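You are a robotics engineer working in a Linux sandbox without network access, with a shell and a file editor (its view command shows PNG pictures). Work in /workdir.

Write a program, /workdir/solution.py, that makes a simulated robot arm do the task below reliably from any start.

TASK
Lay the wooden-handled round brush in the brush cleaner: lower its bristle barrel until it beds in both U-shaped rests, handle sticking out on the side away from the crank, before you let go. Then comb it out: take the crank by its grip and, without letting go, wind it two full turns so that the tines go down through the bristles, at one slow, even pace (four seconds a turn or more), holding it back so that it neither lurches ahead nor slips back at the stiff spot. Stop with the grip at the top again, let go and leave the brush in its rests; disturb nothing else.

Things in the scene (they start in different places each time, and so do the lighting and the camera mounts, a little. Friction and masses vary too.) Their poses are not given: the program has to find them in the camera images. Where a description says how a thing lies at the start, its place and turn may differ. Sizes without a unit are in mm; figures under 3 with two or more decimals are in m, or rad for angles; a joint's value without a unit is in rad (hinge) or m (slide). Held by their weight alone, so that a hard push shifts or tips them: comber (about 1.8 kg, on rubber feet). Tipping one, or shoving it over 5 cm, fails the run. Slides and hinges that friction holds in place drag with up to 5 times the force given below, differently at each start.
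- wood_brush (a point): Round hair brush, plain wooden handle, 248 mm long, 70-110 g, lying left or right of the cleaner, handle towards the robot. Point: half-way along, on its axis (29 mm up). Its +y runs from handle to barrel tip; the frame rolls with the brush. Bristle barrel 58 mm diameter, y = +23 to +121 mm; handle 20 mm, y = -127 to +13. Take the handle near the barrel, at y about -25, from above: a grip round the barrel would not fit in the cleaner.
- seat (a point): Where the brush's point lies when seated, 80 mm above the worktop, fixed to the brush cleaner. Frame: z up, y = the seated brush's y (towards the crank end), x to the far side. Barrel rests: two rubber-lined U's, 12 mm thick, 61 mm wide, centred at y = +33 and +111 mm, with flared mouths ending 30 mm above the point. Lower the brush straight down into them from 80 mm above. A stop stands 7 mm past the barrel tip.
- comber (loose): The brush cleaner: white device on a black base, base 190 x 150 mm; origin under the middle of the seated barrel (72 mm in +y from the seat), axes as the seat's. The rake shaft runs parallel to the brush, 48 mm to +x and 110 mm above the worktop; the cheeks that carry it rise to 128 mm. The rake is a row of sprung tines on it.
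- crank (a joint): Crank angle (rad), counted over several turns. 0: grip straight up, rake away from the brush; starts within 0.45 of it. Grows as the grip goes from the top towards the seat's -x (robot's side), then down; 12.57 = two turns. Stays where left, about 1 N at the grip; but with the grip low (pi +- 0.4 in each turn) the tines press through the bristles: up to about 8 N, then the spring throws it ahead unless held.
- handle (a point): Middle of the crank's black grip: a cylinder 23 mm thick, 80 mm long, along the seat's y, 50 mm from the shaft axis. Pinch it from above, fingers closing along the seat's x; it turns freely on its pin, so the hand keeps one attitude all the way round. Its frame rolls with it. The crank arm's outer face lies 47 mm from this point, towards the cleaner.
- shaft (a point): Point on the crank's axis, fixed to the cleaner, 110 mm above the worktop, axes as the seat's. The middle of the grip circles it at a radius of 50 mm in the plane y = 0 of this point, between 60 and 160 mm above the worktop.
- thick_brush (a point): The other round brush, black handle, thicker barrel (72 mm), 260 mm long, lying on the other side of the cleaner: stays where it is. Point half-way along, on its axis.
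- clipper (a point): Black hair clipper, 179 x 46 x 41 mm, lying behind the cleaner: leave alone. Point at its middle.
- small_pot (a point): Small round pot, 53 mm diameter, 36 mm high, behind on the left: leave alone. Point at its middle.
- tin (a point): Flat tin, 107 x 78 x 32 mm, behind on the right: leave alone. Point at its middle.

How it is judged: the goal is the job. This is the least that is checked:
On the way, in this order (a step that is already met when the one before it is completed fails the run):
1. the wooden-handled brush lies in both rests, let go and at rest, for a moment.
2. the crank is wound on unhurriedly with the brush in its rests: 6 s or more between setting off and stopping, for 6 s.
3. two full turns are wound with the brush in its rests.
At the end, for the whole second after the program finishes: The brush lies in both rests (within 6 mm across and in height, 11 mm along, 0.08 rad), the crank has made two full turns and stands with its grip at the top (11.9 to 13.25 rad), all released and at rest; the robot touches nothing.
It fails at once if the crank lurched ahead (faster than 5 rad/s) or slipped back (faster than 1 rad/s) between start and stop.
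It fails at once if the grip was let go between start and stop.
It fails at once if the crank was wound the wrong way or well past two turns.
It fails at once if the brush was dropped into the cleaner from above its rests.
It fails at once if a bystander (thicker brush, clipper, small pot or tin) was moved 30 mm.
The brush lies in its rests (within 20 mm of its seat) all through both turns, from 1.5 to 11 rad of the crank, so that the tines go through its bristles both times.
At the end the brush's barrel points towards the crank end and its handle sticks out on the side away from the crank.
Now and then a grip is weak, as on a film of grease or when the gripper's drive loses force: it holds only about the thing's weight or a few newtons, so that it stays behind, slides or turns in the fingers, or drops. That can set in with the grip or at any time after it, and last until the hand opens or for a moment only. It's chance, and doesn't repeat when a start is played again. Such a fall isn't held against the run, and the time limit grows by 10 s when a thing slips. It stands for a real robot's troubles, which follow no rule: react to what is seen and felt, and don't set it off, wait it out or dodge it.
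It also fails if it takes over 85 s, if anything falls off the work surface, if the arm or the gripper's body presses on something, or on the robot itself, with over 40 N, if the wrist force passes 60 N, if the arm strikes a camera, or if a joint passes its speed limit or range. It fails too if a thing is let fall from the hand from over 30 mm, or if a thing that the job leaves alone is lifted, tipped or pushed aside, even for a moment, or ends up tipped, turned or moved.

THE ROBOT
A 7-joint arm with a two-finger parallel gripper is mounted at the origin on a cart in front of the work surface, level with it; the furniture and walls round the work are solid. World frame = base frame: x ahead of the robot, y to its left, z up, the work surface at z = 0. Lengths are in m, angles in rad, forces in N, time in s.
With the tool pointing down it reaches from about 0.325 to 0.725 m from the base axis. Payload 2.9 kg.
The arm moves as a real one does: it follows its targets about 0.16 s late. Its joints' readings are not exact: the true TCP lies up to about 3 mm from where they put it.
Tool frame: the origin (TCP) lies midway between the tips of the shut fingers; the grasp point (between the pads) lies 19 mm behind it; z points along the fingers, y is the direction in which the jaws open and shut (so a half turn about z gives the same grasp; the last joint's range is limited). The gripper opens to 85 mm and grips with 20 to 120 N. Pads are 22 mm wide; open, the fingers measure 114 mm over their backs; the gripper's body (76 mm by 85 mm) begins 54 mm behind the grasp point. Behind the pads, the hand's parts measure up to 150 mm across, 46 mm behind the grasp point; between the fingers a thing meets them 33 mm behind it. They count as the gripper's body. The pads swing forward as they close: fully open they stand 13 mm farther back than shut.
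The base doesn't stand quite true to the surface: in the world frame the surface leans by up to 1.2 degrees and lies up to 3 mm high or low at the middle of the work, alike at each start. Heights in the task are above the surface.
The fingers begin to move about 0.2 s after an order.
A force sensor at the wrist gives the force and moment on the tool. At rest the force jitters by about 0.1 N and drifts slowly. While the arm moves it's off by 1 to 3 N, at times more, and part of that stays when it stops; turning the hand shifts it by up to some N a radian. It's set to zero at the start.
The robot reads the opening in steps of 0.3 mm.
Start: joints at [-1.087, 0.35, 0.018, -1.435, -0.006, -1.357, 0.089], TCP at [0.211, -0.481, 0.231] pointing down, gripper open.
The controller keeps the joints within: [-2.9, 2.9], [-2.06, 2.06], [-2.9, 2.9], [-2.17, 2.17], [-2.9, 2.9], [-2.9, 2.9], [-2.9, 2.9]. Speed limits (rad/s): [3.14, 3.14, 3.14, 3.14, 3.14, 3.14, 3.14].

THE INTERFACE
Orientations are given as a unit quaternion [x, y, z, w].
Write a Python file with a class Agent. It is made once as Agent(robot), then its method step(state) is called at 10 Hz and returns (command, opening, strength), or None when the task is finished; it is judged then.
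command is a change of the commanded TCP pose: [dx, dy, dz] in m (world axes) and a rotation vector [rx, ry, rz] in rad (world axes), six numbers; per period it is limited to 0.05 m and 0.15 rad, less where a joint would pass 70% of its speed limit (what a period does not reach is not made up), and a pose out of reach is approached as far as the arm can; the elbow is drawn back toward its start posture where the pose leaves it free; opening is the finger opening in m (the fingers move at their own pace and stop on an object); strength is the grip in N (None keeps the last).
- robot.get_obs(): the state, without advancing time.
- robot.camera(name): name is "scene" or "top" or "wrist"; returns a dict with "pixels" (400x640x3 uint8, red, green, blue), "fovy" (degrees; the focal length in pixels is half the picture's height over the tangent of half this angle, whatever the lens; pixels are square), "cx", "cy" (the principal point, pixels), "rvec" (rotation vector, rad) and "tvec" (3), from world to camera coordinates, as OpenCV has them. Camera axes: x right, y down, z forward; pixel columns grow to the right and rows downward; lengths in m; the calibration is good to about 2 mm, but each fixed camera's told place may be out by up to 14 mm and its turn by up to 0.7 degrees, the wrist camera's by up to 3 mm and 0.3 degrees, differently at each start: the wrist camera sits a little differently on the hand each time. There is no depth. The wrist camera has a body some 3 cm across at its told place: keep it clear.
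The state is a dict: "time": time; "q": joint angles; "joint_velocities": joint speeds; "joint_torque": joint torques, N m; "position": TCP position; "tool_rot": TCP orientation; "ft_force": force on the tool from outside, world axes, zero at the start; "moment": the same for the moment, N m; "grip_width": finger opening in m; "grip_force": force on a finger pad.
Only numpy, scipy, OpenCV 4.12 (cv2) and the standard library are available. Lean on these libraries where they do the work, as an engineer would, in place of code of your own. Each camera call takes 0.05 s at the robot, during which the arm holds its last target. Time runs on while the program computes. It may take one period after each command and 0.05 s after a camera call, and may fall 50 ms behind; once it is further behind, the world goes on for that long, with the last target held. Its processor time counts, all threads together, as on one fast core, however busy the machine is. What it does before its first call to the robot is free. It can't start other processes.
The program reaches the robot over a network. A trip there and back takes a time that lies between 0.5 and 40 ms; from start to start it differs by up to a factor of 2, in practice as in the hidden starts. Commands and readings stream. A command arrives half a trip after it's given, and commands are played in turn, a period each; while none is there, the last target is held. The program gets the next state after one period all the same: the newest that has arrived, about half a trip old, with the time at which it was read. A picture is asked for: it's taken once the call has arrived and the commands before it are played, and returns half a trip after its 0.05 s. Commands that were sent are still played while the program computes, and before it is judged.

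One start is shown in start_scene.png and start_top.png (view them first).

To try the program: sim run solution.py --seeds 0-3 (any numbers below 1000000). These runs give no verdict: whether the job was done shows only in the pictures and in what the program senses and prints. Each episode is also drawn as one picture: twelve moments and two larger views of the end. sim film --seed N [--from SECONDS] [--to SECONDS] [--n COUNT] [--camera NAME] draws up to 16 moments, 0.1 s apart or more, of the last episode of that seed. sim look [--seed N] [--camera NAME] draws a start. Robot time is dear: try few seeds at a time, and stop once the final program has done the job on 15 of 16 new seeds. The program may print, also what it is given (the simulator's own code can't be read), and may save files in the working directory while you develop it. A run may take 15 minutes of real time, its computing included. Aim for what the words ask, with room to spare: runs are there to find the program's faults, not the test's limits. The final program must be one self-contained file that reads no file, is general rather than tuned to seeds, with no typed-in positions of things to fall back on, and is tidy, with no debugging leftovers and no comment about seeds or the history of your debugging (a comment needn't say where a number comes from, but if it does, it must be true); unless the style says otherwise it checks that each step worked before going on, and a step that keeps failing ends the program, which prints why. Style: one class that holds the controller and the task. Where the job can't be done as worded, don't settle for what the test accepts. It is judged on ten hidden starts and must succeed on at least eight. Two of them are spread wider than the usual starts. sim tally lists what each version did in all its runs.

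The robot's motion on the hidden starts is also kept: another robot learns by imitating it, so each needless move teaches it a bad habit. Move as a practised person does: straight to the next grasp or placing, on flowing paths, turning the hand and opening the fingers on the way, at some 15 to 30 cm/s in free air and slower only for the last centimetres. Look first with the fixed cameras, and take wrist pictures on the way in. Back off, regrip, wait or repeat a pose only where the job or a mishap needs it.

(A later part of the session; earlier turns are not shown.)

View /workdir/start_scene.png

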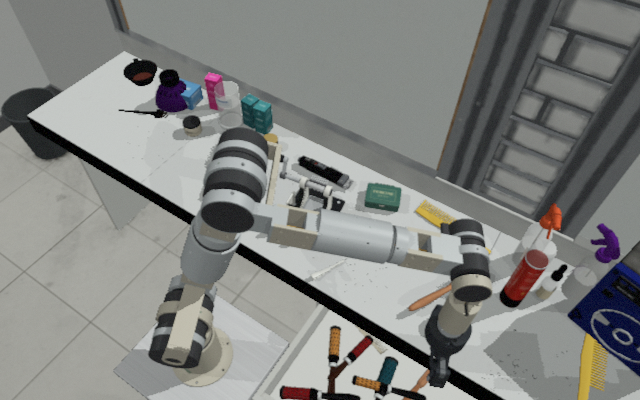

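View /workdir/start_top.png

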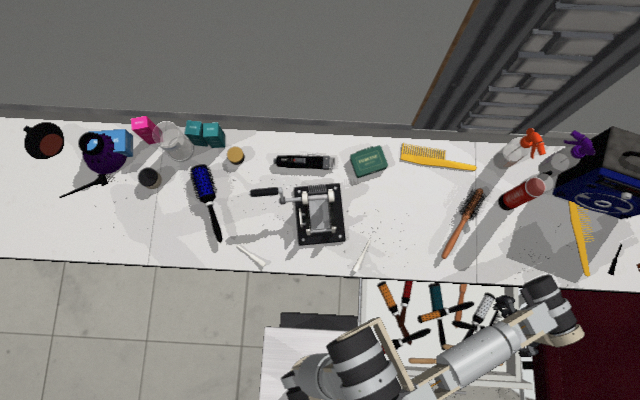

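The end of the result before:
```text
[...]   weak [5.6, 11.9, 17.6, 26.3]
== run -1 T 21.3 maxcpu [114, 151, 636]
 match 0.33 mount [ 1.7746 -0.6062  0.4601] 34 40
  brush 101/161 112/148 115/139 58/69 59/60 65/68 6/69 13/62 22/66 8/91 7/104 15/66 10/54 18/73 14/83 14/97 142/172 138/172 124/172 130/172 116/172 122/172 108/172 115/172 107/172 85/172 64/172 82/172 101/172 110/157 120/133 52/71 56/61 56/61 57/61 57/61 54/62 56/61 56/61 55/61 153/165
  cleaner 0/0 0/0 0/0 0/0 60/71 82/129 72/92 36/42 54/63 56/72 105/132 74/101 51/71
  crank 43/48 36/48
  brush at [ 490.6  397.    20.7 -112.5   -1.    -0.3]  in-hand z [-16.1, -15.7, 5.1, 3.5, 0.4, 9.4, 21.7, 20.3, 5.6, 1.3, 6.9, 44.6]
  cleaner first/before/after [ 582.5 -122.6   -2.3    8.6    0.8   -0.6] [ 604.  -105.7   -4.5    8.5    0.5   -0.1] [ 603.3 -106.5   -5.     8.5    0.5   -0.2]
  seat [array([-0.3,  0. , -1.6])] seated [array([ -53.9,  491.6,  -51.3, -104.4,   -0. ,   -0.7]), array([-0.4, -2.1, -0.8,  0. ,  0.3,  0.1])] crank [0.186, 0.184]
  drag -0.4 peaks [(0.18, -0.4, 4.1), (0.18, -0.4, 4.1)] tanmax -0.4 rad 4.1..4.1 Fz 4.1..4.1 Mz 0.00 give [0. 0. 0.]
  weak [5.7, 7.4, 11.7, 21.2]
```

```bash
cd /workdir/dev; python3 show.py -2 n | grep -v '^.* cleaner' | sed -n 8,52p | cut -c1-150; python3 show.py -2 p 6 18; cp /tmp/z.png /tmp/z2.png; python3 show.py -4 n | grep -v '^.* cleaner' | sed -n 8,42p | cut -c1-150; python3 show.py -4 p 7 22; python3 show.py -4 l 8.5 11.3
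```

View /tmp/z2.png

View /tmp/z.png

```text
6.25 brush [502.6 379.4  76.7 -96.5  -0.8  -0.6] 58 61 [  28.7    0.3  -15.9   90.9   -0.3 -179.7]
7.01 brush [496.6 335.9 199.8 -88.   -0.1  -5.2] 62 71 [ 30.2  -0.3   5.8  91.6  -0.3 175.3]
7.17 brush [497.8 300.  201.3 -82.   -0.1  -7.6] 13 73 [ 32.7  -2.5   8.4  89.5  -0.5 173. ]
7.17 brush [476.5 296.7 221.4 -80.7  -0.2 -11.1] 12 70 [ 10.9  -1.7 -11.4  88.2  -0.4 169.5]
7.17 brush [476.9 296.6 217.5 -82.1  -0.3 -30.1] 9 84 [ 11.3  -1.6  -7.5  89.5  -0.3 150.6]
7.17 brush [487.7 298.7 198.9 -81.6   0.5 -48.6] 25 105 [ 22.5  -2.5  10.9  89.   -1.1 132. ]
7.17 brush [471.9 295.5 205.9 -82.4  -0.3 -62.9] 13 114 [  6.3  -1.3   4.1  89.8  -0.3 117.7]
7.33 brush [493.  285.1 208.1 -80.   -0.1  -5.4] 13 70 [ 29.4  -1.1   5.8  89.2  -0.5 175.2]
7.33 brush [503.3 286.6 220.2 -80.6  -0.5 -12.3] 12 65 [ 39.7  -0.7  -6.4  89.9  -0.  168.3]
7.33 brush [505.1 286.5 205.  -80.6  -0.5 -29.8] 15 76 [ 41.6  -0.5   8.8  89.8  -0.1 150.7]
7.33 brush [509.  286.3 176.7 -80.4  -0.2 -47.6] 15 98 [ 45.7   0.1  37.   89.7  -0.3 133. ]
7.33 brush [473.3 284.  183.3 -81.8  -2.5 -60.7] 27 119 [ 10.   -3.4  30.7  91.    1.9 119.9]
8.4 brush match 0.94094396
9.26 brush [442.1 138.9  31.8 -85.5  -0.7   1.8] 81 161 [   2.5   44.7  214.3   89.9   -0.2 -177.4]
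9.26 brush [447.5 138.6  25.7 -86.8  -1.2 -13.4] 80 165 [  7.9  45.2 220.3  91.3   0.3 167.4]
9.26 brush [432.7 137.9  32.1 -83.8  -1.1  17. ] 104 165 [  -7.    44.9  214.2   88.2    0.3 -162.2]
9.26 brush [430.2 139.7  50.4 -85.4  -0.7  -0.6] 118 165 [  -9.6   43.2  195.8   89.8   -0.2 -179.8]
9.26 brush [428.5 138.5  41.4 -85.8  -0.8  -3.6] 124 172 [-11.3  44.1 204.9  90.2  -0.1 177.1]
9.26 brush [424.4 138.5  43.2 -84.7  -0.8   7.5] 135 172 [ -15.4   43.8  203.2   89.2   -0.  -171.7]
9.26 brush [427.6 139.8  53.6 -85.1  -0.7   2.6] 129 165 [ -12.3   42.9  192.7   89.5   -0.2 -176.7]
9.26 brush [426.2 139.2  49.4 -85.2  -0.7   1.6] 129 165 [ -13.6   43.3  196.9   89.6   -0.2 -177.6]
9.26 brush [428.3 140.3  55.8 -84.8  -0.8   5.8] 119 165 [ -11.5   42.5  190.4   89.3   -0.1 -173.4]
9.26 brush [410.6 143.1  88.  -81.8  -1.2  16.8] 72 172 [ -29.4   38.9  158.5   86.3    0.4 -162.3]
9.26 brush [424.9 139.3  50.7 -85.1  -0.7   3. ] 135 165 [ -14.9   43.2  195.6   89.5   -0.2 -176.2]
9.26 brush [413.8 140.9  82.6 -84.7  -0.9  18. ] 54 172 [ -26.2   41.2  163.8   89.1    0.  -161.2]
9.26 seated [-38.9 300.1 -30.6 -73.4   0.    8.3]
9.26 lean -0.0
10.15 brush [419.6 124.4  42.4 -84.8  -0.7   7.5] 127 165 [ -15.9   45.2  171.9   89.5    0.3 -174.2]
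10.31 brush [412.  122.7  41.  -84.9  -0.7   7.6] 118 165 [ -16.4   32.8  146.6   89.7    0.2 -176.1]
10.77 brush [411.6 119.7  40.4 -85.7  -0.6   7.7] 77 149 [   4.9    6.2   77.2   90.6    0.3 -179.9]
12.03 brush [417.3 122.4  41.7 -85.5  -0.6   7.6] 29 70 [  31.1    0.8  -14.8   90.7   -0.1 -179.9]
14.09 brush match 0.55
14.09 brush match 0.83098066
14.81 brush [417.4 125.   26.3 -86.4  -0.7  -1.7] 168 172 [-19.8   2.1 220.6  90.4   0.2 178.6]
14.81 brush [416.6 125.   25.7 -86.4  -0.7  -1.4] 168 172 [-20.6   2.  221.2  90.4   0.2 178.9]
14.81 brush [412.  124.7  17.6 -86.5  -0.7  -2. ] 152 172 [-25.1   1.9 229.4  90.5   0.2 178.3]
14.81 brush [415.8 124.9  27.8 -86.5  -0.7   0.3] 161 172 [ -21.4    2.1  219.1   90.5    0.2 -179.4]
14.81 brush [414.4 124.9  23.3 -86.4  -0.7  -0.5] 162 172 [-22.7   2.  223.6  90.5   0.2 179.8]
14.81 brush [408.6 124.5  16.9 -86.5  -0.7   0.4] 154 172 [ -28.5    1.9  230.    90.5    0.2 -179.3]
14.81 brush [410.8 124.5  33.2 -86.6  -0.7   5.8] 143 172 [ -26.4    2.2  213.8   90.6    0.2 -173.9]
14.81 brush [410.5 124.5  26.4 -86.6  -0.7   3.2] 146 172 [ -26.7    2.1  220.5   90.6    0.2 -176.5]
14.81 brush [402.5 123.8  48.7 -86.8  -0.6  16. ] 124 172 [ -34.8    2.4  198.2   90.8    0.1 -163.6]
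14.81 brush [414.4 124.3  80.9 -87.   -0.6  24.9] 72 172 [ -23.1    3.1  166.    91.     0.1 -154.8]
14.81 brush [406.  123.9  62.9 -87.   -0.7  21.2] 85 172 [ -31.4    2.7  184.1   91.     0.2 -158.5]
14.81 brush [410.5 124.8  92.  -85.8  -1.   25.1] 81 172 [ -27.     2.4  154.9   89.9    0.5 -154.5]
5.67 brush [463.9 243.6  79.8 -95.7  -0.7  -0.7] 59 60 [  28.7   -0.   -15.1   90.3   -0.3 -179.7]
6.33 brush [471.6 222.7 209.9 -87.5  -0.4  -2.3] 57 60 [ 28.8  -0.2 -14.8  90.2  -0.3 178.5]
6.48 brush [480.  194.1 210.1 -82.   -0.4 -10.2] 55 62 [ 28.   -0.2  -8.4  90.5  -0.3 170.7]
6.64 brush [486.3 164.2 204.9 -78.   -0.7 -19.7] 33 66 [ 24.9  -0.   -0.1  91.8   0.  161.1]
6.64 brush [508.  170.3 207.  -76.4  -0.7 -13.1] 27 65 [ 47.4  -0.8  -2.5  90.3   0.1 167.7]
6.64 brush [489.2 164.9 199.2 -76.7  -0.9 -28.1] 44 72 [ 28.   -0.1   5.6  90.6   0.3 152.7]
6.64 brush [483.4 163.6 200.8 -75.8  -0.3 -43.7] 57 89 [ 21.9  -0.2   4.1  89.7  -0.3 137.1]
6.64 brush [480.4 163.3 191.2 -76.   -0.3 -63.4] 42 108 [ 19.2  -0.7  13.8  89.9  -0.3 117.5]
6.79 brush [488.5 139.9 202.5 -71.   -0.5 -44.6] 66 93 [ 20.8  -0.1   4.4  89.9  -0.1 136.1]
6.94 brush [491.3 127.  209.1 -68.   -0.3 -46.4] 68 96 [ 21.3  -0.    3.9  89.8  -0.2 134.4]
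7.1 brush [492.2 122.9 221.6 -66.8  -0.1 -47.6] 59 96 [ 21.   -0.1   4.7  89.7  -0.3 133.1]
7.25 brush [492.  125.1 241.7 -67.6  -0.1 -48.5] 57 98 [ 20.4  -0.1   5.5  89.6  -0.4 132.1]
7.41 brush [492.6 137.7 261.5 -70.5  -0.  -49.3] 58 98 [ 20.6  -0.1   5.5  89.6  -0.5 131.3]
7.56 brush [496.5 153.7 281.  -73.6   0.2 -50.7] 68 105 [ 21.4  -0.    4.6  89.5  -0.5 129.5]
7.72 brush [501.3 173.  288.5 -78.5   0.2 -50.2] 59 105 [ 19.7  -0.3   7.1  89.6  -0.4 130. ]
7.87 brush [512.2 195.7 294.  -84.    0.7 -52.3] 58 105 [ 21.1  -0.1   5.   89.2  -0.9 128.1]
8.02 brush [519.3 219.6 289.7 -89.1   0.4 -52. ] 55 105 [ 20.2  -0.2   6.5  89.4  -0.6 128.4]
8.02 brush [563.1 219.4 294.3 -90.2  -0.3 -14.9] 23 64 [ 64.    0.3   1.5  90.5   0.1 165.5]
8.02 brush [520.  219.5 292.9 -89.8  -0.3 -39.4] 64 83 [ 20.9  -0.1   3.2  90.2   0.1 141. ]
8.02 brush [519.3 219.6 290.7 -89.5  -0.1 -44.9] 68 95 [ 20.2  -0.2   5.5  89.8  -0.2 135.5]
8.02 brush [516.9 219.9 282.8 -89.4   0.3 -63.2] 45 107 [ 17.9  -0.6  13.4  89.8  -0.5 117.3]
8.18 brush [523.5 236.4 282.8 -92.3   0.  -47.1] 62 96 [ 20.6  -0.1   5.1  89.7  -0.3 133.5]
8.32 brush [528.1 245.2 270.2 -94.2   0.1 -47.6] 58 97 [ 20.2  -0.2   5.7  89.7  -0.3 132.8]
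8.48 brush [530.4 243.7 249.3 -94.9   0.  -48. ] 62 98 [ 20.5  -0.1   5.2  89.6  -0.5 132.4]
8.63 brush [529.8 241.7 227.6 -95.2  -0.2 -48.2] 58 98 [ 20.3  -0.2   5.6  89.6  -0.4 132.3]
8.78 brush [529.1 240.2 204.6 -95.1  -0.2 -49.3] 57 98 [ 20.2  -0.1   5.8  89.4  -0.6 131.1]
8.94 brush [527.7 239.7 182.4 -95.3  -0.5 -50.3] 63 105 [ 19.6  -0.2   7.1  89.6  -0.4 130.1]
8.94 brush [526.9 239.8 174.4 -95.3  -0.5 -49.9] 58 105 [ 18.9  -0.3   7.6  89.6  -0.4 130.4]
11.15 lean -0.0
11.55 brush [460.2 243.7  24.  -95.7  -0.8  -0.7] 98 104 [  30.3   -2.7   19.2   89.8   -0.4 -179.6]
11.7 brush [459.9 244.   23.9 -95.7  -0.8  -0.7] 122 124 [  28.3   -2.1   50.2   89.8   -0.2 -179.8]
12.15 brush [459.7 244.2  24.  -95.6  -0.8  -0.7] 135 137 [ 22.3   1.9  74.8  90.    0.4 179.5]
13.41 brush [460.4 244.   23.9 -95.9  -0.8  -0.7] 59 71 [  25.9    0.   -14.    90.4   -0.1 -180. ]
13.96 brush [458.  242.1  75.5 -95.9  -1.2  -1.7] 50 53 [ 25.8   0.  -13.4  90.4  -0.1 179.6]
14.72 brush [472.9 201.7 213.6 -83.3  -0.4  -1.5] 50 53 [ 26.   -0.1 -13.3  90.5  -0.1 179.8]
8.63 [504. 241. 150.] [509.7 243.4 233.5] [ 1.7 -0.2 -3.7] [ 0.1 -0.1 -0. ] [0.01 0.07 0.  ] w19.6 f6 cpu15
8.78 [506. 240. 130.] [509.  242.  211.8] [ 1.7 -0.2 -3.9] [-0.6 -0.6  0. ] [ 0.02  0.05 -0.  ] w19.6 f6 cpu14
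8.94 [507. 240. 121.] [508.3 241.3 189.7] [ 1.6 -0.2 -4.1] [-0.6 -0.1  0.2] [ 0.01  0.07 -0.  ] w19.6 f6 cpu51
9.15 [507. 240. 113.] [507.3 241.  164.9] [ 1.5 -0.2 -4.2] [ 0.4  0.  -0.3] [0.02 0.06 0.  ] w19.6 f6 cpu1
9.25 [498. 241. 106.] [506.8 240.6 151.2] [ 1.5 -0.2 -4.1] [-0.6  0.2 -1.7] [0.01 0.09 0.  ] w19.6 f6 cpu1
9.35 [490. 242. 100.] [506.5 240.3 137. ] [ 1.5 -0.2 -4.1] [-0.2  0.  -1.4] [ 0.03  0.08 -0.  ] w19.6 f6 cpu1
9.45 [481. 242.  93.] [505.5 239.5 124.6] [ 1.5 -0.2 -4.1] [-1.  -0.  -1.1] [0.02 0.05 0.  ] w19.6 f6 cpu0
9.55 [472. 243.  86.] [503.1 237.8 114.7] [ 1.5 -0.1 -4.1] [ 0.6 -0.  -0.9] [-0.04  0.03 -0.02] w19.6 f6 cpu0
9.65 [466. 244.  78.] [497.4 239.1 106.3] [ 1.5 -0.1 -4.1] [-0.3  0.3 -0.3] [0.02 0.04 0.  ] w19.6 f6 cpu0
9.75 [459. 244.  69.] [489.2 240.6  97. ] [ 1.5 -0.1 -4. ] [-0.7  0.1  1.2] [ 0.01  0.03 -0.  ] w19.6 f6 cpu0
9.85 [453. 245.  60.] [481.2 241.7  88.7] [ 1.6 -0.  -3.8] [ 0.2 -0.   0. ] [-0.07 -0.12 -0.04] w19.6 f6 cpu0
9.95 [446. 245.  51.] [474.2 243.   82.1] [ 1.6 -0.  -3.7] [ 0.1 -0.5  0.6] [-0.06 -0.08 -0.02] w19.6 f6 cpu1
10.05 [443. 246.  41.] [466.8 243.9  75.2] [ 1.6 -0.  -3.6] [-0.1  0.1 -0.1] [ 0.  -0.1  0. ] w19.6 f6 cpu0
10.15 [439. 246.  31.] [459.9 244.5  67.4] [ 1.6 -0.1 -3.6] [-0.3 -0.3 -0.4] [ 0.   -0.1  -0.02] w19.6 f6 cpu0
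10.25 [435. 246.  20.] [454.  245.1  59.9] [ 1.6 -0.1 -3.5] [-0.2  0.3 -0.3] [-0.02 -0.08 -0.01] w19.6 f5 cpu0
10.35 [431. 246.  10.] [449.3 245.8  52.9] [ 1.5 -0.1 -3.6] [-0.6  0.   0.1] [-0.04 -0.04 -0.03] w19.6 f5 cpu1
10.45 [431. 246.  10.] [444.2 246.1  42.9] [ 1.5 -0.1 -3.6] [-0.3 -0.   0.5] [-0.    0.01 -0.02] w19.6 f5 cpu0
10.55 [431. 246.  10.] [439.7 246.1  32.1] [ 1.5 -0.1 -3.6] [-0.8 -0.4  0.7] [-0.   -0.01  0.01] w19.6 f5 cpu0
10.65 [431. 246.  10.] [436.5 246.1  23. ] [ 1.5 -0.1 -3.7] [-0.6  0.4  0.5] [-0.   -0.08 -0.  ] w19.6 f5 cpu0
10.75 [431. 246.  10.] [433.9 246.1  16.2] [ 1.5 -0.1 -3.7] [-0.7 -0.1 -0.4] [ 0.01 -0.07  0.01] w19.6 f5 cpu0
10.85 [431. 246.  12.] [432.4 246.1  12.1] [ 1.5 -0.1 -3.7] [-0.4  0.3  0. ] [ 0.01 -0.08  0.01] w19.6 f5 cpu1
10.95 [431. 246.  12.] [431.7 246.   10.7] [ 1.5 -0.1 -3.7] [ 0.1  0.2 -0.3] [ 0.02 -0.09 -0.  ] w19.6 f5 cpu0
11.05 [431. 246.  12.] [431.5 246.   10.7] [ 1.5 -0.1 -3.7] [-0.1  0.3 -0.1] [ 0.   -0.07 -0.  ] w19.6 f5 cpu0
11.15 [432. 246.  42.] [431.3 246.   10.8] [ 1.5 -0.1 -3.6] [-0.3  0.2  0.1] [ 0.01  0.01 -0.01] w33.0 f0 cpu1
11.25 [433. 246.  71.] [430.9 245.7  10.8] [ 1.5 -0.1 -3.6] [-0.2  0.4  0.3] [ 0.03 -0.03  0.  ] w47.2 f0 cpu0
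```

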